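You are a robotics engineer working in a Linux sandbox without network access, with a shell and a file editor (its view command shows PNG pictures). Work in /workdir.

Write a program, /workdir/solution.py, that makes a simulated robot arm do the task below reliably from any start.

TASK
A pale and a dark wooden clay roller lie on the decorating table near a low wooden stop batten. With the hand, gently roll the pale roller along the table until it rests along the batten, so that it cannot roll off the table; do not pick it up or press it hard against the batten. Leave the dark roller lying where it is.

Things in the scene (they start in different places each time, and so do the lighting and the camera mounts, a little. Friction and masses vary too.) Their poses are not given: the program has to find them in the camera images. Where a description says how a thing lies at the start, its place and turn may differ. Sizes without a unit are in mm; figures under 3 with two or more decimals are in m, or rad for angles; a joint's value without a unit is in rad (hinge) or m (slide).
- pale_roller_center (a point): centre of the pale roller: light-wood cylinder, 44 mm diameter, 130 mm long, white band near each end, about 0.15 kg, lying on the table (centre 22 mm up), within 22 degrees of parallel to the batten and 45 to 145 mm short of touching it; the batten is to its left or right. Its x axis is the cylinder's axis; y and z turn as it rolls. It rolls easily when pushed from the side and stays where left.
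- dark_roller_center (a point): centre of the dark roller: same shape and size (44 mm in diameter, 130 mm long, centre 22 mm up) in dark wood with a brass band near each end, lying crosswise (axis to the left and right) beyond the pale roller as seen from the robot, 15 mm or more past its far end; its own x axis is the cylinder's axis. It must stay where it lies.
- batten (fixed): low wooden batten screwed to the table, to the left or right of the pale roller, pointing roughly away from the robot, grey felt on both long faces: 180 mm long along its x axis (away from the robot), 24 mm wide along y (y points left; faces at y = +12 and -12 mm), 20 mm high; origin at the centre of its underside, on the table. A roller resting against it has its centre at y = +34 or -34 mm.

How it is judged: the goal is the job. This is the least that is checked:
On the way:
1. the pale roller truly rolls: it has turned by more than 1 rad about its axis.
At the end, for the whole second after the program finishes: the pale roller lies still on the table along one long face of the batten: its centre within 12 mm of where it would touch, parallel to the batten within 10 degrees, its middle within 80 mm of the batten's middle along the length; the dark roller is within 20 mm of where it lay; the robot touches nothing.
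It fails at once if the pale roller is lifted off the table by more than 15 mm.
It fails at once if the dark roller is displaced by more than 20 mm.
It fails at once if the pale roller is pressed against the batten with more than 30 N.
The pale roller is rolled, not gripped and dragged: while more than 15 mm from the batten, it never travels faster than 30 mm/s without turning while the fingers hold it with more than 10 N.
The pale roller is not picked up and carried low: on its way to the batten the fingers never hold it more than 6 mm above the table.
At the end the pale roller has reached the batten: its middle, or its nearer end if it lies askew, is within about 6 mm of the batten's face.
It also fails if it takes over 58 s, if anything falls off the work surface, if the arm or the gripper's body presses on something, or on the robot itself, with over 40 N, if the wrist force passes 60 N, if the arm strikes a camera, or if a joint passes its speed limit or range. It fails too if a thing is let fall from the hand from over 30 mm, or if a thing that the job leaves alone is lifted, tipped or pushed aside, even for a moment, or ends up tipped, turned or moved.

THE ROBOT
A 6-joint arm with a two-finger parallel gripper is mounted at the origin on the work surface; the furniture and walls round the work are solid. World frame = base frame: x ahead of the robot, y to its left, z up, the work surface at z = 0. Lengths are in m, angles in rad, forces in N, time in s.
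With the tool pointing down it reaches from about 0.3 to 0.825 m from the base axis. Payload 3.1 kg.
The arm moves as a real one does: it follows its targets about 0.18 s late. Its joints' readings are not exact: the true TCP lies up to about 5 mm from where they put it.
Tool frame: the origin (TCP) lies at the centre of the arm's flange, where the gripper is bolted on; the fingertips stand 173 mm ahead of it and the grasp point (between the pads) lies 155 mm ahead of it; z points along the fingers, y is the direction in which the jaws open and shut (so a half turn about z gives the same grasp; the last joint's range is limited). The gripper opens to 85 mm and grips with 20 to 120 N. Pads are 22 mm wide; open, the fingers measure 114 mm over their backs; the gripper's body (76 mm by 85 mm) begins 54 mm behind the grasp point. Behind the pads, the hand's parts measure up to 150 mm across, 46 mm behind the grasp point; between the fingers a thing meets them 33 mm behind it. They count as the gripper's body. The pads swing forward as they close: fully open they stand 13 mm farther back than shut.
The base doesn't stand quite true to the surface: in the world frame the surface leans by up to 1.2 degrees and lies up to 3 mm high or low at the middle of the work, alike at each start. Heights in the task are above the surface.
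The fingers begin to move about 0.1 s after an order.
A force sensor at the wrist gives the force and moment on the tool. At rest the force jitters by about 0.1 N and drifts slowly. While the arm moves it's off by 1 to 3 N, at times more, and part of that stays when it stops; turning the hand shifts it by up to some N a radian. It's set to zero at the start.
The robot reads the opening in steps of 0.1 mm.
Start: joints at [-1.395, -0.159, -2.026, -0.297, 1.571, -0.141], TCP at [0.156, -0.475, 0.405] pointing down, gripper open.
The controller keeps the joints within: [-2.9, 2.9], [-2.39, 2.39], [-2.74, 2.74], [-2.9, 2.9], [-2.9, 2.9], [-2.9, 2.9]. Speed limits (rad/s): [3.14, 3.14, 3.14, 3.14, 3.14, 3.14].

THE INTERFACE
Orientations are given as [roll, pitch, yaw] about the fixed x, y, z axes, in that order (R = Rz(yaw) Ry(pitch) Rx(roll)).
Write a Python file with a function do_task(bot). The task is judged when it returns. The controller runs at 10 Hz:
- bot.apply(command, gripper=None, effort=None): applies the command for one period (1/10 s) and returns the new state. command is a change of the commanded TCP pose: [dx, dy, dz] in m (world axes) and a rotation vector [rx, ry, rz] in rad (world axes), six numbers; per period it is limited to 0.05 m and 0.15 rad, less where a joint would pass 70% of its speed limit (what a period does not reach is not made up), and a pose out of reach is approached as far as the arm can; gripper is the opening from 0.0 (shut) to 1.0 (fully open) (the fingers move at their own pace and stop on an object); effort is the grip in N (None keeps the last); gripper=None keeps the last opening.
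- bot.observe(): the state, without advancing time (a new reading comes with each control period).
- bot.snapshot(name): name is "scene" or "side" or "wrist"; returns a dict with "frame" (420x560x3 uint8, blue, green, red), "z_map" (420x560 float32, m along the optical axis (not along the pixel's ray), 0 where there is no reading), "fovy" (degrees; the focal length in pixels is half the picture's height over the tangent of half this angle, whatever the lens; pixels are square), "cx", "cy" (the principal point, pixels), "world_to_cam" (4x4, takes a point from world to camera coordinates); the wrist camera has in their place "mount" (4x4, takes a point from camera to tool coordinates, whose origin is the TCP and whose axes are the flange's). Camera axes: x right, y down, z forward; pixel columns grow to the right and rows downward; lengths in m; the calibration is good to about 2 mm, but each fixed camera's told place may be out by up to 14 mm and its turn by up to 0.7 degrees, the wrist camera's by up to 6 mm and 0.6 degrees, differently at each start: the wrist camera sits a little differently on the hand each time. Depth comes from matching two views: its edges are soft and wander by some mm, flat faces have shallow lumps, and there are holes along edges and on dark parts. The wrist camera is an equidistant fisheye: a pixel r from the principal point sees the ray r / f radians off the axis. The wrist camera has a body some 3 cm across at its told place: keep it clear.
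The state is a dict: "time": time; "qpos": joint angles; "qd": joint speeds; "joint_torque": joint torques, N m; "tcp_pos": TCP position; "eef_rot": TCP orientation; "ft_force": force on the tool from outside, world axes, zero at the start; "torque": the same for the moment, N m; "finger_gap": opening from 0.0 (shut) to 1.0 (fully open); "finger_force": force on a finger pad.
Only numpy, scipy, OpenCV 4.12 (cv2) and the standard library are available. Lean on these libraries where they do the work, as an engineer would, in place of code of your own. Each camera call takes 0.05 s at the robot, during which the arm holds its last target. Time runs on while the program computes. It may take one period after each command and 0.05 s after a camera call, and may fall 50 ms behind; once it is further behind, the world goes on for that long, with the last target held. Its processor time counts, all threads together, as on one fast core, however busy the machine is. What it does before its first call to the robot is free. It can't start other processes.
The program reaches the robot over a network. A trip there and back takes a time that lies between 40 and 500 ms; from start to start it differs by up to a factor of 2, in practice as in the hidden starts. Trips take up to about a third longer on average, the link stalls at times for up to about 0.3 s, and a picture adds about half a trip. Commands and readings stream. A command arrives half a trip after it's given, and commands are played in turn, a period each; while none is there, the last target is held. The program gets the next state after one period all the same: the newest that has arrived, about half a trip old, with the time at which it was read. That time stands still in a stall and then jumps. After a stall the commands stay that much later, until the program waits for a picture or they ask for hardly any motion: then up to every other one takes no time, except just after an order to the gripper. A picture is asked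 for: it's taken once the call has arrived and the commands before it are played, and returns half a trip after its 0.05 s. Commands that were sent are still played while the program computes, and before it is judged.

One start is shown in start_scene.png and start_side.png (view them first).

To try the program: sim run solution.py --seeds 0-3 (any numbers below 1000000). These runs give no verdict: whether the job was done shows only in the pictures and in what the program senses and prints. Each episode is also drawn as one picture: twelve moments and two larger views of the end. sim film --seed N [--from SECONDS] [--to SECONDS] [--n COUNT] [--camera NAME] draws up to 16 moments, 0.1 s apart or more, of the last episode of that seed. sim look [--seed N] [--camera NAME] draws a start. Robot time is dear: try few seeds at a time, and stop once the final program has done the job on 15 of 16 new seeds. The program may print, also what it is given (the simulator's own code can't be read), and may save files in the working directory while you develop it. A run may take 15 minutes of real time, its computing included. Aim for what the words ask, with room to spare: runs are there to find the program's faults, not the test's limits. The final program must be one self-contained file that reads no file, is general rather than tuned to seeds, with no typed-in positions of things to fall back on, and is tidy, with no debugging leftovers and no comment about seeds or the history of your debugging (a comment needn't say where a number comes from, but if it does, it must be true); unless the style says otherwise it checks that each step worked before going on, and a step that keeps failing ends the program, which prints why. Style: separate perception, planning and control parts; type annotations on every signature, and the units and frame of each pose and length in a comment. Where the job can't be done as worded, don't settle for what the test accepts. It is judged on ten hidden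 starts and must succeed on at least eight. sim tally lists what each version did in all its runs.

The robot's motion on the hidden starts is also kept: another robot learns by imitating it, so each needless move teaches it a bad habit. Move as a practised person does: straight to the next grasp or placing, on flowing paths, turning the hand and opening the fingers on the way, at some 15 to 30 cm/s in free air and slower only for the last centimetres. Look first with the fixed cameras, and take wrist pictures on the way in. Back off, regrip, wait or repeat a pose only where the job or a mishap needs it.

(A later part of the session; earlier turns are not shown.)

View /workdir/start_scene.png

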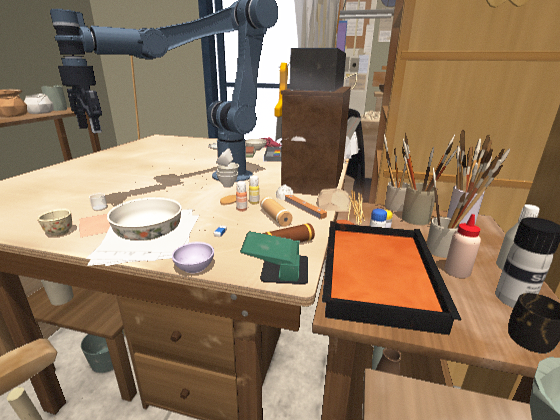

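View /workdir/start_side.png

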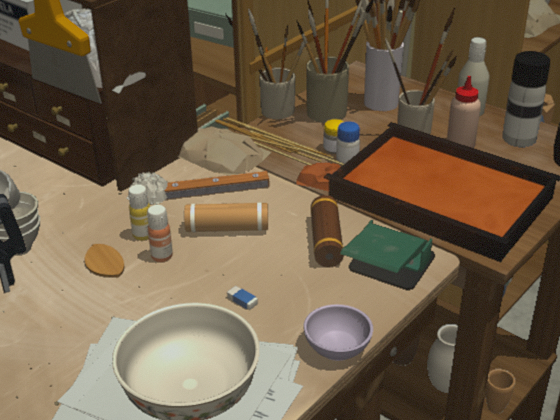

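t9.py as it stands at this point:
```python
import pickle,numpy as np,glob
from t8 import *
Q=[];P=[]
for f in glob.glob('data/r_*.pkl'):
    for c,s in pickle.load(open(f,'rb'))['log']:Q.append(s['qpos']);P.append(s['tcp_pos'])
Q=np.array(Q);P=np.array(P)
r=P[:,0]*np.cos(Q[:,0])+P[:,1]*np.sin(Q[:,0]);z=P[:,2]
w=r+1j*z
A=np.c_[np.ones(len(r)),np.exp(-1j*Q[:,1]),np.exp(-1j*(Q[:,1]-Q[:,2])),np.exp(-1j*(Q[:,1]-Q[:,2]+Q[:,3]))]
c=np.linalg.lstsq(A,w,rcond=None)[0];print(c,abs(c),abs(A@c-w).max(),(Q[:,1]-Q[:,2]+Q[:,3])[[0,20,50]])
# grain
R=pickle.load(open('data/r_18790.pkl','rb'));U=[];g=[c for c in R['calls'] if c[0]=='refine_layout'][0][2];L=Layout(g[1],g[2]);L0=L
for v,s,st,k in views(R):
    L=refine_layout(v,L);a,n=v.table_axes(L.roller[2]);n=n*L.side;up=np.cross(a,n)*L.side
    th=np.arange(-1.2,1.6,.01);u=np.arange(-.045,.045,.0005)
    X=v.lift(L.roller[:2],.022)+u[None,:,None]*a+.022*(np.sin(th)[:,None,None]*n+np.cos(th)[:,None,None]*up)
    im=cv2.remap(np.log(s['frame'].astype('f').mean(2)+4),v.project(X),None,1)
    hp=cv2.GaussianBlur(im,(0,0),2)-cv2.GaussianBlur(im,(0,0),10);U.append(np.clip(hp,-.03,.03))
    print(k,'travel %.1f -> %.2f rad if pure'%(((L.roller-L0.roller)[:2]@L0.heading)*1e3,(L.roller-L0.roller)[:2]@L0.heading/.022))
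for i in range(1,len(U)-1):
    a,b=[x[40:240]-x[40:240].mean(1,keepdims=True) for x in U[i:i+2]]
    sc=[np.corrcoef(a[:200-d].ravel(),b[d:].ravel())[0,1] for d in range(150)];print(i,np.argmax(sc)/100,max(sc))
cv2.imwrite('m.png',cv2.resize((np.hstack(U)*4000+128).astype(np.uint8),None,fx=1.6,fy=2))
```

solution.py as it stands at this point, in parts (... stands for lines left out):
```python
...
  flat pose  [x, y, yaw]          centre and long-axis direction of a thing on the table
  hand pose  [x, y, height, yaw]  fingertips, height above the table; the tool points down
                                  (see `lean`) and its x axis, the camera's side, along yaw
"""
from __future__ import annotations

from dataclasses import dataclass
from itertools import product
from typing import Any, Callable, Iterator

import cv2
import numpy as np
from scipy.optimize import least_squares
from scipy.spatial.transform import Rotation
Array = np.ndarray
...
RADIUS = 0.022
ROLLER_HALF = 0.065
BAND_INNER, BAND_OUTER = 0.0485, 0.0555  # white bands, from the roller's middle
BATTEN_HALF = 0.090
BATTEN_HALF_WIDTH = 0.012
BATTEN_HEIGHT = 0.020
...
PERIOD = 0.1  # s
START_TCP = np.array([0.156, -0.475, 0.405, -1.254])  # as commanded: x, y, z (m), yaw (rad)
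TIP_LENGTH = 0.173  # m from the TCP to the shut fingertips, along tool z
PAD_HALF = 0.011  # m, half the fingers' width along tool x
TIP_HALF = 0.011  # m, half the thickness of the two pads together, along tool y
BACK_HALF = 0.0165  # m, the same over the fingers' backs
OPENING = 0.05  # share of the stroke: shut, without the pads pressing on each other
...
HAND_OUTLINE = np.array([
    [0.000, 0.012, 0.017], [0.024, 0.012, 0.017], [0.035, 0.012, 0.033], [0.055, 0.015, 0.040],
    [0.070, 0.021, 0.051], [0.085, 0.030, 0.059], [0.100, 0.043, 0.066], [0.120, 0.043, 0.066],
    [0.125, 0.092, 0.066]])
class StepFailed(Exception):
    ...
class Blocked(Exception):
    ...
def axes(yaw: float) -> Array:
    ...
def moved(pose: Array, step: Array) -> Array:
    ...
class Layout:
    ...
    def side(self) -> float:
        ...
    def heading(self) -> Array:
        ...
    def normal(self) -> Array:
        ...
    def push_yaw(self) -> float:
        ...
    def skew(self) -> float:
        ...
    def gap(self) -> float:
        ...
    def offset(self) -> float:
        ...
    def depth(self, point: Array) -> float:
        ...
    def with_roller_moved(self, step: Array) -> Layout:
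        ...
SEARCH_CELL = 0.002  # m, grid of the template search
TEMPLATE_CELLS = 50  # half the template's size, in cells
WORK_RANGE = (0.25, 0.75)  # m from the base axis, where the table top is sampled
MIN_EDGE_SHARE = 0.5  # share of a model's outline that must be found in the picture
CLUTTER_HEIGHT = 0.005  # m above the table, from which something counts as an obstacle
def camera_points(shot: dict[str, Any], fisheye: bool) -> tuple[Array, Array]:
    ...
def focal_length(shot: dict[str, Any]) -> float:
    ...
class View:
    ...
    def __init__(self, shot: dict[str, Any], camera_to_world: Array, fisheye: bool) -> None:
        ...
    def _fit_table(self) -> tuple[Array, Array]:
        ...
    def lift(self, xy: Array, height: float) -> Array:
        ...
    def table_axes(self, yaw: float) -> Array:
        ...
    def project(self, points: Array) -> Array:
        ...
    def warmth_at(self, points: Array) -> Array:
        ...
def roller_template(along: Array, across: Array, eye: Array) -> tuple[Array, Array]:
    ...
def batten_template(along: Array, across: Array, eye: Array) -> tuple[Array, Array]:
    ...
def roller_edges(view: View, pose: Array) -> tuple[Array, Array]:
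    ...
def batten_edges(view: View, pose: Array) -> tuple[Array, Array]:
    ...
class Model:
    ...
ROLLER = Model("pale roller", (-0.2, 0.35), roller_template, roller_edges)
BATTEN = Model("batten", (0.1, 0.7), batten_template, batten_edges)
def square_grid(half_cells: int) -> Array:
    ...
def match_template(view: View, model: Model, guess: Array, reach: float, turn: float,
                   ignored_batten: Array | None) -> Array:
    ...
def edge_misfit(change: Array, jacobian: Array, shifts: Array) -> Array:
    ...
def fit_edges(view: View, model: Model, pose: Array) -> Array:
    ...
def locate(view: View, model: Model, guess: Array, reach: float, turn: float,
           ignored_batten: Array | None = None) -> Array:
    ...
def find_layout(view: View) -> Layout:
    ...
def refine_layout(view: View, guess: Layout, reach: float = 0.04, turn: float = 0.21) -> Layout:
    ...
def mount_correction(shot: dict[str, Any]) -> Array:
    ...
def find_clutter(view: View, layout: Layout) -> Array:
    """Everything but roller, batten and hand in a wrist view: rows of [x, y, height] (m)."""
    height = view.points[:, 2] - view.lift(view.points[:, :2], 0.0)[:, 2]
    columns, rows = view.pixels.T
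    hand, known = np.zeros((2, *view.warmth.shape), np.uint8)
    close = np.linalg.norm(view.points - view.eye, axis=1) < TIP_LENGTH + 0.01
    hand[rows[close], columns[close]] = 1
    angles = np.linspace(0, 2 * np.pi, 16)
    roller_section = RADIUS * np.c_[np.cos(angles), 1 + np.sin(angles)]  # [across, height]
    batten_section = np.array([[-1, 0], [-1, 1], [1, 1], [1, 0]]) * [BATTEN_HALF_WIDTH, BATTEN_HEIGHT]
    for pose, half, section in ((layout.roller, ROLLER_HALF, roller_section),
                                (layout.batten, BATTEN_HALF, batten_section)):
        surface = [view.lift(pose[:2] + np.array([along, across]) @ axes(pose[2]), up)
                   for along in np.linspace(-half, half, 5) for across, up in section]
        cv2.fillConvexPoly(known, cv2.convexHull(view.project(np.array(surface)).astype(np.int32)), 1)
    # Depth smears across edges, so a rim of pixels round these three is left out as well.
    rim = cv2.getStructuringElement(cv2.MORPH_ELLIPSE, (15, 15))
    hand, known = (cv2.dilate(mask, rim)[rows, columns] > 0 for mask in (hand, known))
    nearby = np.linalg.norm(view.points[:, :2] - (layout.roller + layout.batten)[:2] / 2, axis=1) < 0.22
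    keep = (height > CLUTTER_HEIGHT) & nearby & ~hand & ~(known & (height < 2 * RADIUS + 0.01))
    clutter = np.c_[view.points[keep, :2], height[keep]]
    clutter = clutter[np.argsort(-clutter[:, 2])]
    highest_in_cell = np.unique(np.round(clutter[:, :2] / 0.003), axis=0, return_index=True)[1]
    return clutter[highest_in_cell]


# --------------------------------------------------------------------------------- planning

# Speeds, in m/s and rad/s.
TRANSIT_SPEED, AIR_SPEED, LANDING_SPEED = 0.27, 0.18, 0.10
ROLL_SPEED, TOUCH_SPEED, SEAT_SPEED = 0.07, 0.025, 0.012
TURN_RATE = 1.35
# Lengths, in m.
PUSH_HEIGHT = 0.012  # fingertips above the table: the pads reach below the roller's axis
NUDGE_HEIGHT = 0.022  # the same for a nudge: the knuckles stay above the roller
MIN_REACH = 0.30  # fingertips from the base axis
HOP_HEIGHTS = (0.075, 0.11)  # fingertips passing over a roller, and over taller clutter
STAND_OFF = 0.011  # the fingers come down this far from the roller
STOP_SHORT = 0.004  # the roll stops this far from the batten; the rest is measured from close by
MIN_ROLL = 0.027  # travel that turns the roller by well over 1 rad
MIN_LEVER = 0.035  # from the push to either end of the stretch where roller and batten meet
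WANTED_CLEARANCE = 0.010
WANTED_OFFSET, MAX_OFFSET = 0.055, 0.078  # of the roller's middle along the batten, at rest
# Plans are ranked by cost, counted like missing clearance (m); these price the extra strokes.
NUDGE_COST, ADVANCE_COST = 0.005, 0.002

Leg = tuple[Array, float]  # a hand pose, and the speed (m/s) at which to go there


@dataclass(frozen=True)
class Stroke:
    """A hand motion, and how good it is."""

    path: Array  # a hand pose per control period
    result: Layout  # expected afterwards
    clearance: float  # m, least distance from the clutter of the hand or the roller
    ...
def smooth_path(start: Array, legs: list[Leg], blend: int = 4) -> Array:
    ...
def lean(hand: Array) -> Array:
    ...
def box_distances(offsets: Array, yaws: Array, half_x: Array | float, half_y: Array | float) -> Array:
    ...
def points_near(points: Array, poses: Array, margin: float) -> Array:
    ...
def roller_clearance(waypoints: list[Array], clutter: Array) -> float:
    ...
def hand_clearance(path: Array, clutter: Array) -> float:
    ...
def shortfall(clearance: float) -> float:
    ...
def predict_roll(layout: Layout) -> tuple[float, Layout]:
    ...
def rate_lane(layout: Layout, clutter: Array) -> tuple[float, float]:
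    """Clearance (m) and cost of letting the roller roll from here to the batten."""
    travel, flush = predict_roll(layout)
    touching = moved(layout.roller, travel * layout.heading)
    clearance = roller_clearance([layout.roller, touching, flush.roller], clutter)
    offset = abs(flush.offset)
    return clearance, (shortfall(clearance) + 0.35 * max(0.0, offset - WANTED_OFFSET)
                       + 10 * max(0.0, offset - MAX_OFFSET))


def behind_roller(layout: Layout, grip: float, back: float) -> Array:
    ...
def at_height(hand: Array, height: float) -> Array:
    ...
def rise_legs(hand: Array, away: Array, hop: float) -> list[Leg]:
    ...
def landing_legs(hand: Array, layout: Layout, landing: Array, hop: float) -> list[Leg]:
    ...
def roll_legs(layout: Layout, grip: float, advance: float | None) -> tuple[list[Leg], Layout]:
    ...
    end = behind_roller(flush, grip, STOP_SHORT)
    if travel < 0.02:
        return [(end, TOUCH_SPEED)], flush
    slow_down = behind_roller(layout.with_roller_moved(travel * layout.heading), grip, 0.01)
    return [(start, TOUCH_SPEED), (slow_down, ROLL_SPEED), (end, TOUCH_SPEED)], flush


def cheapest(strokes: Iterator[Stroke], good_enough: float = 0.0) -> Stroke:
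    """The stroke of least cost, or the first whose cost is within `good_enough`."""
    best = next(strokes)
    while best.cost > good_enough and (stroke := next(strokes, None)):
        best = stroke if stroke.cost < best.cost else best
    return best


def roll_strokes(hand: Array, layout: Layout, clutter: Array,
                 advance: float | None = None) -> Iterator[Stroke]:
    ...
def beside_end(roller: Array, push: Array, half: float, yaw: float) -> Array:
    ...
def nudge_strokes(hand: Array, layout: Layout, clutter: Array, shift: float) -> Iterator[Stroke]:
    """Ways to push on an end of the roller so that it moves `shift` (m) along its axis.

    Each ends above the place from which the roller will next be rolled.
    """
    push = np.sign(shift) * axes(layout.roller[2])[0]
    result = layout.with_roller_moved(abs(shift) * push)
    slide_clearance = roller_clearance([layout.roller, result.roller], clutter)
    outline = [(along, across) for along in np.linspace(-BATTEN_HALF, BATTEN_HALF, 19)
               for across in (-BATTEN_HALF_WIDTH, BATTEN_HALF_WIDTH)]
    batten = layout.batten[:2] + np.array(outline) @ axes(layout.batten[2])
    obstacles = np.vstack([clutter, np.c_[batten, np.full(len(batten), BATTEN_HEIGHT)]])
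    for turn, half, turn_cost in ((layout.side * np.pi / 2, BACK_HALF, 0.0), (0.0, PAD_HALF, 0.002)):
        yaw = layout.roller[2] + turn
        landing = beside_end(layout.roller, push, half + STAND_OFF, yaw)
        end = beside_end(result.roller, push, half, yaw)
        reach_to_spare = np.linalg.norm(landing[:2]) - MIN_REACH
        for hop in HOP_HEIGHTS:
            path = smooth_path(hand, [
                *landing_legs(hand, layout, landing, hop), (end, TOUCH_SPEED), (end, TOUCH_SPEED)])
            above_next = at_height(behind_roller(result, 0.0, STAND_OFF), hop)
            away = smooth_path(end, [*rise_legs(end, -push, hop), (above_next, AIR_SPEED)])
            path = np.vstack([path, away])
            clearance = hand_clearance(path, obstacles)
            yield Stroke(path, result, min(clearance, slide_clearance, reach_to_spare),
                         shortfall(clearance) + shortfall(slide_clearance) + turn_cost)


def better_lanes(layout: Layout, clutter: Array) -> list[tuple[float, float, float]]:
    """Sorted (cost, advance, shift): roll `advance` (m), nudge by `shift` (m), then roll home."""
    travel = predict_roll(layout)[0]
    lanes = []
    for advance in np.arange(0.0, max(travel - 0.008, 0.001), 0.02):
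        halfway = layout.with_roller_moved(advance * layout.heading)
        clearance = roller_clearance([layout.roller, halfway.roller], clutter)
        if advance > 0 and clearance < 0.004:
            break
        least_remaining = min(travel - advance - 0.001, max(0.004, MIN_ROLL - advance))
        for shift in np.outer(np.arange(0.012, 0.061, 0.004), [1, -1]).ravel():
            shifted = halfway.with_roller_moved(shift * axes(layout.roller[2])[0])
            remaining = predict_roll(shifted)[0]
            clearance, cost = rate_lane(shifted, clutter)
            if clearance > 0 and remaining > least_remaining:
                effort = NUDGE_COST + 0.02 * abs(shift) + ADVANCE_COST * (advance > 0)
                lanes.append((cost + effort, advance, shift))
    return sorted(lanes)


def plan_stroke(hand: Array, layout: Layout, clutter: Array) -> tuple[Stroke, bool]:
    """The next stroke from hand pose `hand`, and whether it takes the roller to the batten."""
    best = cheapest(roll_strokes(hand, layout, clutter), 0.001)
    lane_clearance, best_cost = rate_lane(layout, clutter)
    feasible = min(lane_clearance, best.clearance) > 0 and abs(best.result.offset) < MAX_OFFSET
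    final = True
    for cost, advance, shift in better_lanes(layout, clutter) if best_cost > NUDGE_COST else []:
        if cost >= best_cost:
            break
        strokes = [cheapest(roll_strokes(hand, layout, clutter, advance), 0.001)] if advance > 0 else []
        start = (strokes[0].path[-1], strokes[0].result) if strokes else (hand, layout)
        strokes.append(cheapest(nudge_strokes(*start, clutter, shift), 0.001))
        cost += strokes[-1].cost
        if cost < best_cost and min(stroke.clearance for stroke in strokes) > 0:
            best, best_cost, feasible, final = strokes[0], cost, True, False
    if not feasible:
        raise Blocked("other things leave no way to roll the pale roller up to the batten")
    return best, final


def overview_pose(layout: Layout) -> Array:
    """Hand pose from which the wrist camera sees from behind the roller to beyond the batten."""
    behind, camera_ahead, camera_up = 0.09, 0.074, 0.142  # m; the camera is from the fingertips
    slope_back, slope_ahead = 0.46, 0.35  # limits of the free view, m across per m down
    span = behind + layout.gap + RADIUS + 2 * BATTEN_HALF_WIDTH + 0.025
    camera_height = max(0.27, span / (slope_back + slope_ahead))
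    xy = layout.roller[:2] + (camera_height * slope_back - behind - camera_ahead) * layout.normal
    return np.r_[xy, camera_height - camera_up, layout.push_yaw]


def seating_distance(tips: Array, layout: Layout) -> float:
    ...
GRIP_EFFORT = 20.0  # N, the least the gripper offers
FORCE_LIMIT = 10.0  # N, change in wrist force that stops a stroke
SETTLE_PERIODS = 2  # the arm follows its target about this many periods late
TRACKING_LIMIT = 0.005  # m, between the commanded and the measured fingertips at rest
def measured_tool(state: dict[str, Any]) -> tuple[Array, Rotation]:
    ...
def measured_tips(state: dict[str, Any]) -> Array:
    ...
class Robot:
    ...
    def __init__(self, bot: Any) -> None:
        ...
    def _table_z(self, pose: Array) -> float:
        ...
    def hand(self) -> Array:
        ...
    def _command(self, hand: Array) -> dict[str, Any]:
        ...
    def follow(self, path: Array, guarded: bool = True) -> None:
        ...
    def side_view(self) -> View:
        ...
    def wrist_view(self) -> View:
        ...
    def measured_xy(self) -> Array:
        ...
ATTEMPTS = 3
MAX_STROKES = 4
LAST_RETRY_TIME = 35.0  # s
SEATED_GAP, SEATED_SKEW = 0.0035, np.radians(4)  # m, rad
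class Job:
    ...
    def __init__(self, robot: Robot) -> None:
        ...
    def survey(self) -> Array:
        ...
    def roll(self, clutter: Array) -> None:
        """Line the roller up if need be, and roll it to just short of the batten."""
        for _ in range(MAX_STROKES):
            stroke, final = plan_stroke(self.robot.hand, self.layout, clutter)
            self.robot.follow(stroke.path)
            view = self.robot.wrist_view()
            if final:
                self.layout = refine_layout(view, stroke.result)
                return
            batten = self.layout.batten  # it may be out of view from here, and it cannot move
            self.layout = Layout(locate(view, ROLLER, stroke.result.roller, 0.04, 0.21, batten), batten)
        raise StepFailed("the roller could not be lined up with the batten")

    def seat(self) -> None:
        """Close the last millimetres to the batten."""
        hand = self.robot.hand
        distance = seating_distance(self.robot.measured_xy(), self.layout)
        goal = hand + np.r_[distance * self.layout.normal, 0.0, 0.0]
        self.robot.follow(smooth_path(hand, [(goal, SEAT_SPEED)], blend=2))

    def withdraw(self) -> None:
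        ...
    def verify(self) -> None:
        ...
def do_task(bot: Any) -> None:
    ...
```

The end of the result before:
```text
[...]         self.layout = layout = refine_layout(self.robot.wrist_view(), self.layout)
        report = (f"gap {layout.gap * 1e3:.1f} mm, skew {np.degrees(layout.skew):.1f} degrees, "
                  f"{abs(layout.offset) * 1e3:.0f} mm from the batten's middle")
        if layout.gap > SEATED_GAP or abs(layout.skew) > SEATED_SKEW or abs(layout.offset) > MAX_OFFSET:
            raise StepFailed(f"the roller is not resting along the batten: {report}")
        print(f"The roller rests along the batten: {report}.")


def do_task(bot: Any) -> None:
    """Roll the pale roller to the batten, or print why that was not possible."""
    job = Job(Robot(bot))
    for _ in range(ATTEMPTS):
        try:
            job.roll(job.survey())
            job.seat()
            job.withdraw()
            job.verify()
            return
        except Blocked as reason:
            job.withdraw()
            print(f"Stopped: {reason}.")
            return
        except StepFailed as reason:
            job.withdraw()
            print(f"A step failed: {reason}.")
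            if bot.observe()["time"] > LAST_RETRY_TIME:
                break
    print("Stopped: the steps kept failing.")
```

```bash
cd /workdir; python3 - <<'E'
import re
s=open('solution.py').read()
def rep(a,b):
    global s
    assert s.count(a)==1,a
    s=s.replace(a,b)
s=re.sub(r'\bgrip\b','spot',s)
rep("WANTED_OFFSET, MAX_OFFSET = 0.055, 0.078  # of the roller's middle along the batten, at rest","WANTED_OFFSET, RISKY_OFFSET, MAX_OFFSET = 0.055, 0.069, 0.078  # of the roller along the batten, at rest")
rep("+ 10 * max(0.0, offset - MAX_OFFSET))","+ 2 * max(0.0, offset - RISKY_OFFSET))")
rep("NUDGE_COST, ADVANCE_COST = 0.005, 0.002\n","NUDGE_COST, ADVANCE_COST = 0.005, 0.002\nGOOD_ENOUGH = 0.001  # cost at which the search for a better stroke ends\nMAX_LANES = 50  # other lanes examined in full\n")
rep('''def cheapest(strokes: Iterator[Stroke], good_enough: float = 0.0) -> Stroke:
    """The stroke of least cost, or the first whose cost is within `good_enough`."""''','''def cheapest(strokes: Iterator[Stroke]) -> Stroke:
    """The stroke of least cost, or the first that is good enough."""''')
rep("best.cost > good_enough","best.cost > GOOD_ENOUGH")
rep("    return sorted(lanes)\n","    return sorted(lanes)[:MAX_LANES]\n")
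a=s.index('def plan_stroke');b=s.index('def overview_pose')
s=s[:a]+'''def detour(hand: Array, layout: Layout, clutter: Array, advance: float, shift: float) -> list[Stroke]:
    """Roll `advance` (m), nudge by `shift` (m) and roll home: the strokes, or none if one is blocked."""
    planners = [partial(nudge_strokes, shift=shift), roll_strokes]
    if advance > 0:
        planners.insert(0, partial(roll_strokes, advance=advance))
    strokes = []
    for planner in planners:
        stroke = cheapest(planner(hand, layout, clutter))
        if stroke.clearance <= 0:
            return []
        strokes.append(stroke)
        hand, layout = stroke.path[-1], stroke.result
    return strokes


def plan_stroke(hand: Array, layout: Layout, clutter: Array) -> tuple[Stroke, bool]:
    """The next stroke from hand pose `hand`, and whether it takes the roller to the batten."""
    direct = cheapest(roll_strokes(hand, layout, clutter))
    lane_clearance, lane_cost = rate_lane(layout, clutter)
    best, best_cost = direct, lane_cost + direct.cost
    if min(lane_clearance, direct.clearance) <= 0 or abs(direct.result.offset) > MAX_OFFSET:
        best, best_cost = None, np.inf
    for cost, advance, shift in better_lanes(layout, clutter) if best_cost > NUDGE_COST else []:
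        if cost + GOOD_ENOUGH >= best_cost:
            break
        strokes = detour(hand, layout, clutter, advance, shift)
        cost += sum(stroke.cost for stroke in strokes)
        if strokes and cost < best_cost and abs(strokes[-1].result.offset) < MAX_OFFSET:
            best, best_cost = strokes[0], cost
    if best is None:
        raise Blocked("other things leave no way to roll the pale roller up to the batten")
    return best, best is direct


'''+s[b:]
rep("from itertools import product","from functools import partial\nfrom itertools import product")
rep("SEAT_SPEED)], blend=2))","SEAT_SPEED)], blend=2), guarded=False)")
rep('"""Close the last millimetres to the batten."""','"""Close the last millimetres by measure: a force reading would come too late to stop on."""')
rep('''            path = smooth_path(hand, [
                *landing_legs(hand, layout, landing, hop), (end, TOUCH_SPEED), (end, TOUCH_SPEED)])''','''            path = smooth_path(hand, [*landing_legs(hand, layout, landing, hop), (end, TOUCH_SPEED)])''')
rep("# m; the camera is from the fingertips","# m; camera from the fingertips")
rep("    clearance: float  # m, least distance from the clutter of the hand or the roller","    clearance: float  # m, the least room to spare on the way")
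rep('''def roll_legs(layout: Layout, spot: float, advance: float | None) -> tuple[list[Leg], Layout]:
    """Push the roller `advance` (m), or with None to just short of flush; also the result."""''','''def roll_legs(layout: Layout, spot: float, advance: float | None) -> tuple[list[Leg], Layout]:
    """Legs that push the roller `spot` (m) from its middle, and the layout expected from them.

    They roll it by `advance` (m), or with None to just short of lying flush with the batten.
    """''')
open('solution.py','w').write(s)
E
cat > t10.py <<'E'
from solution import *
import pickle,glob,time
for f in sorted(glob.glob('data/r_*.pkl')):
    for n,a,r,k in pickle.load(open(f,'rb'))['calls']:
        if n=='plan_stroke':
            L=Layout(a[1][1],a[1][2]);t=time.process_time()
            try:s,fin=plan_stroke(a[0],L,a[2])
            except Blocked:print(f,'blocked');continue
            print(f,k,r[1],fin,'move',((s.result.roller-L.roller)[:2]@axes(L.roller[2]).T*1e3).round(),round(s.clearance*1e3,1),'cpu %.2f'%(time.process_time()-t))
E
OMP_NUM_THREADS=1 python3 t10.py; OMP_NUM_THREADS=1 python3 t7.py | grep -A1 '^10 \['
cat solution.py wrap.txt > dev2.py; cat >> dev2.py <<'E'
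_bl=better_lanes;_n=[0]
def better_lanes(l,c):
    _n[0]+=1
    return [x for x in _bl(l,c) if x[1]>0 or _n[0]>1]
E
sim run dev2.py --seeds 28 | grep -v drawn
```

```text
data/r_13980.pkl 30 True True move [-1. 63.] 10.0 cpu 2.36
data/r_18790.pkl 31 True True move [-2. 36.] 10.0 cpu 0.00
data/r_2027.pkl 29 True True move [   3. -131.] 10.0 cpu 0.01
data/r_2027.pkl 91 True True move [  3. -19.] 10.0 cpu 0.00
data/r_25553.pkl 29 True True move [-3. 42.] 10.0 cpu 0.01
data/r_27132.pkl 28 True False move [20. -0.] 10.0 cpu 0.21
data/r_27132.pkl 93 False False move [24. -0.] 10.0 cpu 0.06
data/r_27132.pkl 138 True True move [-0. -2.] 10.0 cpu 0.00
data/r_31794.pkl 29 False False move [-16.   0.] 10.0 cpu 0.50
data/r_31794.pkl 71 True True move [-2. 71.] 10.0 cpu 0.06
data/r_36011.pkl 28 True True move [-3. 57.] 10.0 cpu 0.01
data/r_68694.pkl 28 False False move [-40.   0.] 10.0 cpu 0.39
data/r_68694.pkl 82 True True move [  3. 165.] 10.0 cpu 0.01
data/r_70251.pkl 30 False False move [40.  0.] 10.0 cpu 0.30
data/r_70251.pkl 83 True True move [ -1. 115.] 10.0 cpu 0.01
data/r_7518.pkl 26 False False move [24. -0.] 10.0 cpu 0.20
data/r_7518.pkl 70 True True move [ -2. -64.] 10.0 cpu 0.00
data/r_85580.pkl 30 True True move [-2. 44.] 10.0 cpu 0.00
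data/r_8685.pkl 28 False False move [-20.   0.] 8.6 cpu 2.57
data/r_8685.pkl 88 True True move [  3. 137.] 10.0 cpu 0.58
data/r_88081.pkl 28 True True move [-4. 85.] 10.0 cpu 0.03
data/r_9733.pkl 29 True True move [  3. -83.] 10.0 cpu 0.11
data/r_9826.pkl 28 True False move [-16.   0.] 10.0 cpu 0.62
data/r_99662.pkl 28 True True move [   3. -164.] 10.0 cpu 0.01
10 [0.0038 0.0022 0.    ] 2138 0.14 (np.float64(-0.020422716273655453), np.float64(0.25464987901021))
   other things leave no way to roll the pale roller up to the batten 0.4527940009999991
seed 28: ran (19.77 s, 0.23 s of it while the program computed)
  peaks (forces smoothed over 0.04 s; joint_speed as a share of its limit): {'wrist_N': 6.75, 'joint_speed': 0.3}
  printed:
    The roller rests along the batten: gap -0.2 mm, skew -0.3 degrees, 58 mm from the batten's middle.
    residual at shots [0.7, 2.3, 0.5, 0.7, 1.2] t 17.8583
    0 find_layout gap 70.4 skew 8.6 off -88.3
    28 refine_layout gap 67.6 skew 8.5 off -87.8
    28 plan final False n 22 clear 10.0 cost 0.0 lane 10.0 pred off -85 travel 66
    52 plan final False n 45 clear 10.0 cost 0.0 lane 10.0 pred off -64 travel 44
    99 plan final True n 26 clear 10.0 cost 0.0 lane 10.0 pred off -54 travel 45
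    127 refine_layout gap 3.3 skew 5.2 off -56.0
    127 seat 4.3 fingers 4.3 roller 3.6 grip 3
    144 refine_layout gap -0.2 skew -0.3 off -58.1
    data/r_27132.pkl
1 run
```

```bash
cd /workdir; python3 - <<'E'
s=open('solution.py').read()
def rep(a,b):
    global s
    assert s.count(a)==1,a
    s=s.replace(a,b)
rep('''    for cost, advance, shift in better_lanes(layout, clutter) if best_cost > NUDGE_COST else []:
        if cost + GOOD_ENOUGH >= best_cost:
            break
        strokes = detour(hand, layout, clutter, advance, shift)
        cost += sum(stroke.cost for stroke in strokes)
        if strokes and cost < best_cost and abs(strokes[-1].result.offset) < MAX_OFFSET:
            best, best_cost = strokes[0], cost
''','''    workable = 0
    for cost, advance, shift in better_lanes(layout, clutter) if best_cost > NUDGE_COST else []:
        if cost + GOOD_ENOUGH >= best_cost or workable == MAX_DETOURS:
            break
        strokes = detour(hand, layout, clutter, advance, shift)
        if strokes and abs(strokes[-1].result.offset) < MAX_OFFSET:
            workable += 1
            cost += sum(stroke.cost for stroke in strokes)
            if cost < best_cost:
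                best, best_cost = strokes[0], cost
''')
rep("MAX_LANES = 50  # other lanes examined in full\n","MAX_LANES, MAX_DETOURS = 50, 3  # other lanes examined at most, and workable ones compared\n")
open('solution.py','w').write(s)
E
OMP_NUM_THREADS=1 python3 t10.py | awk '$NF>0.15'; awk 'length>110' solution.py; sim run solution.py --seeds 1000-1007
```

```text
data/r_13980.pkl 30 True True move [-1. 63.] 10.0 cpu 0.98
data/r_27132.pkl 28 False False move [20. -0.] 10.0 cpu 0.26
data/r_27132.pkl 52 False False move [20. -0.] 10.0 cpu 0.23
data/r_31794.pkl 29 False False move [-16.   0.] 10.0 cpu 0.43
data/r_68694.pkl 28 False False move [-40.   0.] 10.0 cpu 0.50
data/r_70251.pkl 30 False False move [40.  0.] 10.0 cpu 0.33
data/r_7518.pkl 26 False False move [24. -0.] 10.0 cpu 0.25
data/r_8685.pkl 28 False False move [-20.   0.] 8.6 cpu 2.66
data/r_8685.pkl 88 True True move [  3. 137.] 10.0 cpu 0.73
data/r_9733.pkl 29 True True move [  3. -83.] 10.0 cpu 0.17
data/r_9826.pkl 28 True False move [-16.   0.] 10.0 cpu 0.76
seed 1000: ran (21.12 s, 0.33 s of it while the program computed)
  peaks (forces smoothed over 0.04 s; joint_speed as a share of its limit): {'wrist_N': 5.48, 'joint_speed': 0.28}
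  printed:
    The roller rests along the batten: gap 1.3 mm, skew -0.1 degrees, 26 mm from the batten's middle.
seed 1001: ran (11.0 s)
  peaks (forces smoothed over 0.04 s; joint_speed as a share of its limit): {'wrist_N': 4.13, 'joint_speed': 0.26}
  printed:
    The roller rests along the batten: gap 0.7 mm, skew 0.5 degrees, 38 mm from the batten's middle.
seed 1002: ran (12.14 s)
  peaks (forces smoothed over 0.04 s; joint_speed as a share of its limit): {'wrist_N': 1.84, 'joint_speed': 0.3}
  printed:
    The roller rests along the batten: gap -0.1 mm, skew -0.4 degrees, 4 mm from the batten's middle.
seed 1003: ran (16.96 s, 0.12 s of it while the program computed)
  peaks (forces smoothed over 0.04 s; joint_speed as a share of its limit): {'wrist_N': 7.46, 'joint_speed': 0.24}
  printed:
    The roller rests along the batten: gap 0.0 mm, skew 0.4 degrees, 54 mm from the batten's middle.
seed 1004: ran (12.35 s)
  peaks (forces smoothed over 0.04 s; joint_speed as a share of its limit): {'wrist_N': 6.37, 'joint_speed': 0.26}
  printed:
    The roller rests along the batten: gap -0.4 mm, skew 0.1 degrees, 43 mm from the batten's middle.
seed 1005: ran (11.95 s)
  peaks (forces smoothed over 0.04 s; joint_speed as a share of its limit): {'wrist_N': 2.23, 'joint_speed': 0.24}
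  printed:
    The roller rests along the batten: gap 0.5 mm, skew -0.6 degrees, 34 mm from the batten's middle.
seed 1006: ran (11.03 s)
  peaks (forces smoothed over 0.04 s; joint_speed as a share of its limit): {'wrist_N': 3.83, 'joint_speed': 0.26}
  printed:
    The roller rests along the batten: gap 0.0 mm, skew 0.2 degrees, 30 mm from the batten's middle.
seed 1007: ran (12.73 s)
  peaks (forces smoothed over 0.04 s; joint_speed as a share of its limit): {'wrist_N': 3.02, 'joint_speed': 0.28}
  printed:
    The roller rests along the batten: gap -0.7 mm, skew 0.1 degrees, 14 mm from the batten's middle.
seed 1000 drawn, picture: /workdir/pics/film_50_1000.png
seed 1001 drawn, picture: /workdir/pics/film_50_1001.png
seed 1002 drawn, picture: /workdir/pics/film_50_1002.png
seed 1003 drawn, picture: /workdir/pics/film_50_1003.png
seed 1004 drawn, picture: /workdir/pics/film_50_1004.png
seed 1005 drawn, picture: /workdir/pics/film_50_1005.png
seed 1006 drawn, picture: /workdir/pics/film_50_1006.png
seed 1007 drawn, picture: /workdir/pics/film_50_1007.png
8 run
```

```bash
cd /workdir; sim run solution.py --seeds 1008-1015 | grep -v drawn; for s in $(seq 1000 1015); do sim film --seed $s --n 2 --camera side; done > films.txt; cat films.txt | head -3; python3 -c "
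import cv2;print(cv2.imread(open('films.txt').read().split()[1]).shape)"
```

```text
seed 1008: ran (5.57 s, 0.18 s of it while the program computed)
  peaks (forces smoothed over 0.04 s; joint_speed as a share of its limit): {'wrist_N': 2.82, 'joint_speed': 0.31}
  printed:
    Stopped: other things leave no way to roll the pale roller up to the batten.
seed 1009: ran (11.68 s)
  peaks (forces smoothed over 0.04 s; joint_speed as a share of its limit): {'wrist_N': 2.16, 'joint_speed': 0.27}
  printed:
    The roller rests along the batten: gap 0.3 mm, skew 0.5 degrees, 1 mm from the batten's middle.
seed 1010: ran (14.45 s, 0.07 s of it while the program computed)
  peaks (forces smoothed over 0.04 s; joint_speed as a share of its limit): {'wrist_N': 1.93, 'joint_speed': 0.3}
  printed:
    The roller rests along the batten: gap 0.3 mm, skew -0.1 degrees, 15 mm from the batten's middle.
seed 1011: ran (18.37 s, 0.12 s of it while the program computed)
  peaks (forces smoothed over 0.04 s; joint_speed as a share of its limit): {'wrist_N': 2.05, 'joint_speed': 0.28}
  printed:
    The roller rests along the batten: gap -0.5 mm, skew 0.0 degrees, 14 mm from the batten's middle.
seed 1012: ran (10.84 s)
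  peaks (forces smoothed over 0.04 s; joint_speed as a share of its limit): {'wrist_N': 3.45, 'joint_speed': 0.23}
  printed:
    The roller rests along the batten: gap -0.0 mm, skew 0.2 degrees, 65 mm from the batten's middle.
seed 1013: ran (11.68 s)
  peaks (forces smoothed over 0.04 s; joint_speed as a share of its limit): {'wrist_N': 2.51, 'joint_speed': 0.26}
  printed:
    The roller rests along the batten: gap -0.6 mm, skew 0.3 degrees, 17 mm from the batten's middle.
seed 1014: ran (13.72 s)
  peaks (forces smoothed over 0.04 s; joint_speed as a share of its limit): {'wrist_N': 3.67, 'joint_speed': 0.29}
  printed:
    The roller rests along the batten: gap -0.3 mm, skew -0.1 degrees, 31 mm from the batten's middle.
seed 1015: ran (16.53 s, 0.09 s of it while the program computed)
  peaks (forces smoothed over 0.04 s; joint_speed as a share of its limit): {'wrist_N': 5.83, 'joint_speed': 0.41}
  printed:
    The roller rests along the batten: gap 0.3 mm, skew 0.4 degrees, 2 mm from the batten's middle.
8 run
picture: /workdir/pics/part_1_1000.png
picture: /workdir/pics/part_2_1001.png
picture: /workdir/pics/part_3_1002.png
(450, 1200, 3)
```

```bash
cd /workdir; python3 -c "
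import cv2,numpy as np
rows=[]
for l in open('films.txt'):
    im=cv2.imread(l.split()[1]);a,b=im[:,:600],im[:,600:]
    w=lambda x:np.log(cv2.GaussianBlur(x.astype('f'),(0,0),.8)+6)
    d=w(a)-w(b);d=cv2.cvtColor(np.clip(128+400*(d[...,2]-d[...,0]),0,255).astype(np.uint8),cv2.COLOR_GRAY2BGR)
    r=np.hstack([x[130:360,130:460] for x in (a,b,d)]);cv2.putText(r,l.split('_')[-1][:4],(3,20),0,.7,(255,255,255),2);rows.append(r)
cv2.imwrite('m.png',np.vstack([np.hstack(rows[k:k+2]) for k in range(0,16,2)]))"
```

View /workdir/m.png

View /workdir/pics/film_58_1008.png

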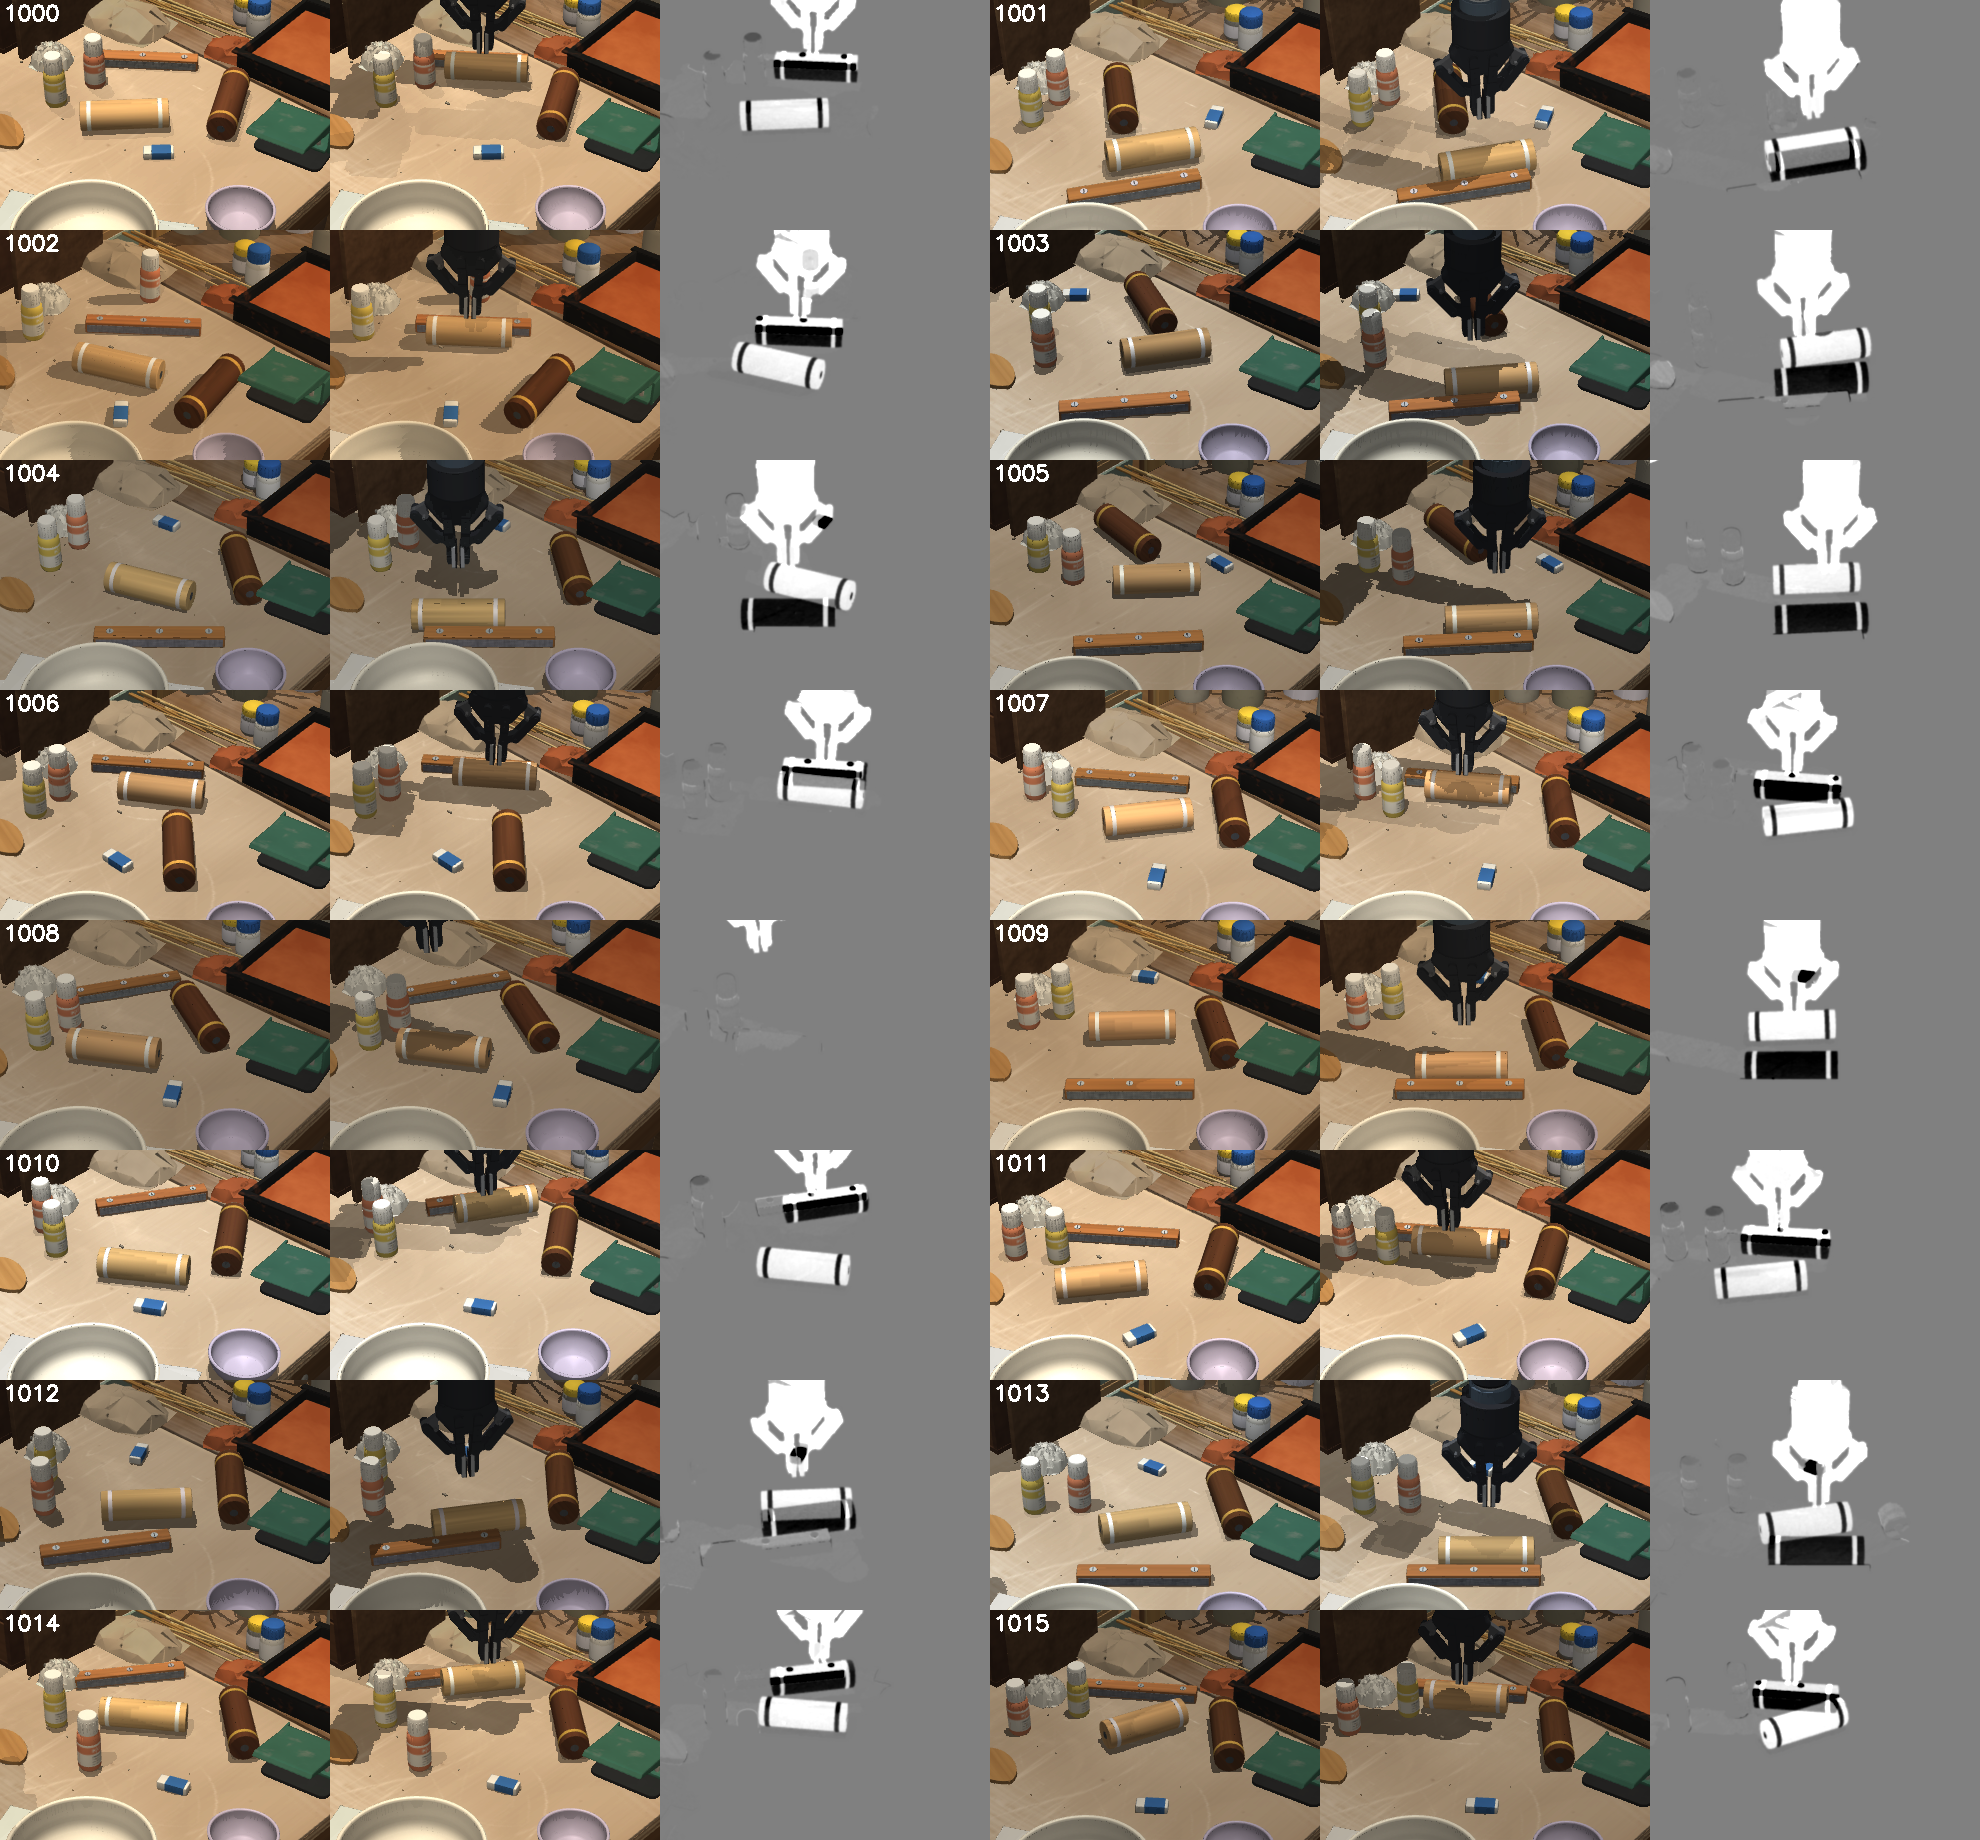

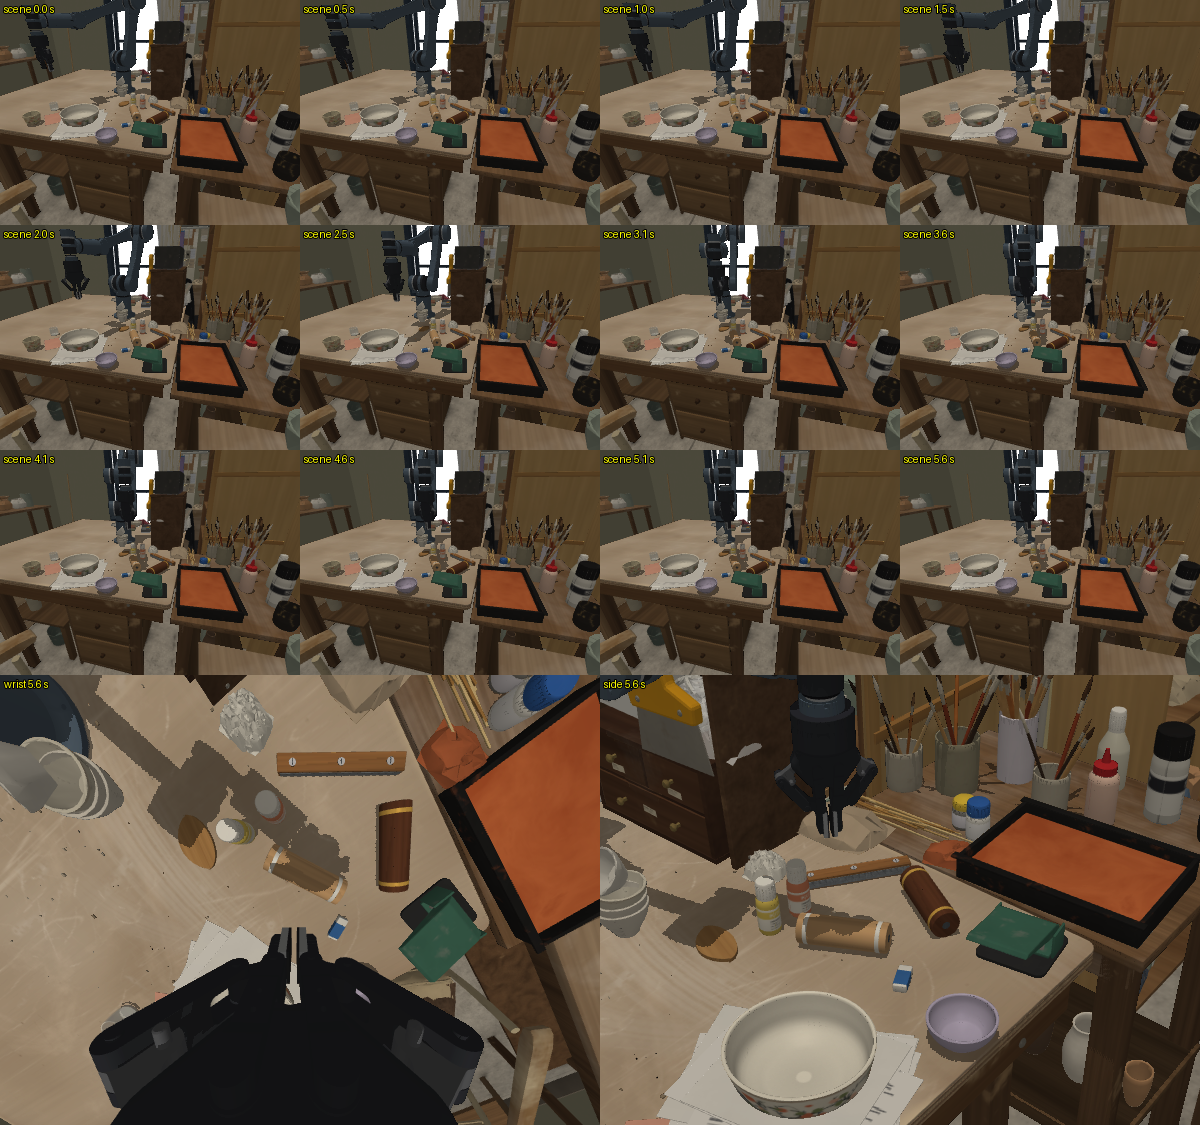

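```bash
cd /workdir; sim tally; python3 - <<'E'
import ast,re
s=open('solution.py').read();t=ast.parse(s)
print([f.name for f in ast.walk(t) if isinstance(f,ast.FunctionDef) and (f.returns is None or any(a.annotation is None and a.arg!='self' for a in f.args.args))])
names={n.id for n in ast.walk(t) if isinstance(n,ast.Name) and isinstance(n.ctx,ast.Store) and n.id.isupper()}|{f.name for f in ast.walk(t) if isinstance(f,ast.FunctionDef)}
print([n for n in names if len(re.findall(r'\b'+n+r'\b',s))<2], re.findall('seed|open\(|pickle',s), len(s.splitlines()))
E
mkdir -p dev; mv t[0-9]*.py v[0-9].py exp* per.py grab.py dev*.py wrap.txt show.py diff.py trk.py *.txt m.png data dev/ 2>/dev/null; ls
```

```text
version 1, grab.py: 12 runs, on seeds 0-11; peak wrist force 1 N, highest fall 0 mm, largest shift of a thing to be left alone 0 mm
version 2, exp1.py: 1 runs, on seeds 4; peak wrist force 61 N, highest fall 0 mm, largest shift of a thing to be left alone 0 mm
version 3, exp2.py: 8 runs, on seeds 0,3,7-10,26,28; peak wrist force 2 N, highest fall 0 mm, largest shift of a thing to be left alone 0 mm
version 4, dev.py: 2 runs, on seeds 4-5; peak wrist force 4 N, highest fall 0 mm, largest shift of a thing to be left alone 0 mm
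version 5, dev.py: 4 runs, on seeds 3,7,9,28; peak wrist force 62 N, highest fall 0 mm, largest shift of a thing to be left alone 0 mm
version 6, dev2.py: 1 runs, on seeds 1; peak wrist force 2 N, highest fall 0 mm, largest shift of a thing to be left alone 0 mm
version 7, dev.py: 3 runs, on seeds 3,26,28; peak wrist force 7 N, highest fall 0 mm, largest shift of a thing to be left alone 0 mm
version 8, dev.py: 8 runs, on seeds 0,3,12,19,24,33,37,40; peak wrist force 6 N, highest fall 0 mm, largest shift of a thing to be left alone 0 mm
version 9, dev2.py: 1 runs, on seeds 28; peak wrist force 6 N, highest fall 0 mm, largest shift of a thing to be left alone 0 mm
version 10, dev3.py: 1 runs, on seeds 2; peak wrist force 8 N, highest fall 0 mm, largest shift of a thing to be left alone 0 mm
version 11, dev2.py: 1 runs, on seeds 28; peak wrist force 7 N, highest fall 0 mm, largest shift of a thing to be left alone 0 mm
version 12, solution.py as it stands: 16 runs, on seeds 1000-1015; peak wrist force 8 N, highest fall 0 mm, largest shift of a thing to be left alone 0 mm
[]
['do_task'] [] 854
dev
pics
solution.py
start_scene.png
start_side.png
<stdin>:5: SyntaxWarning: invalid escape sequence '\('
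```

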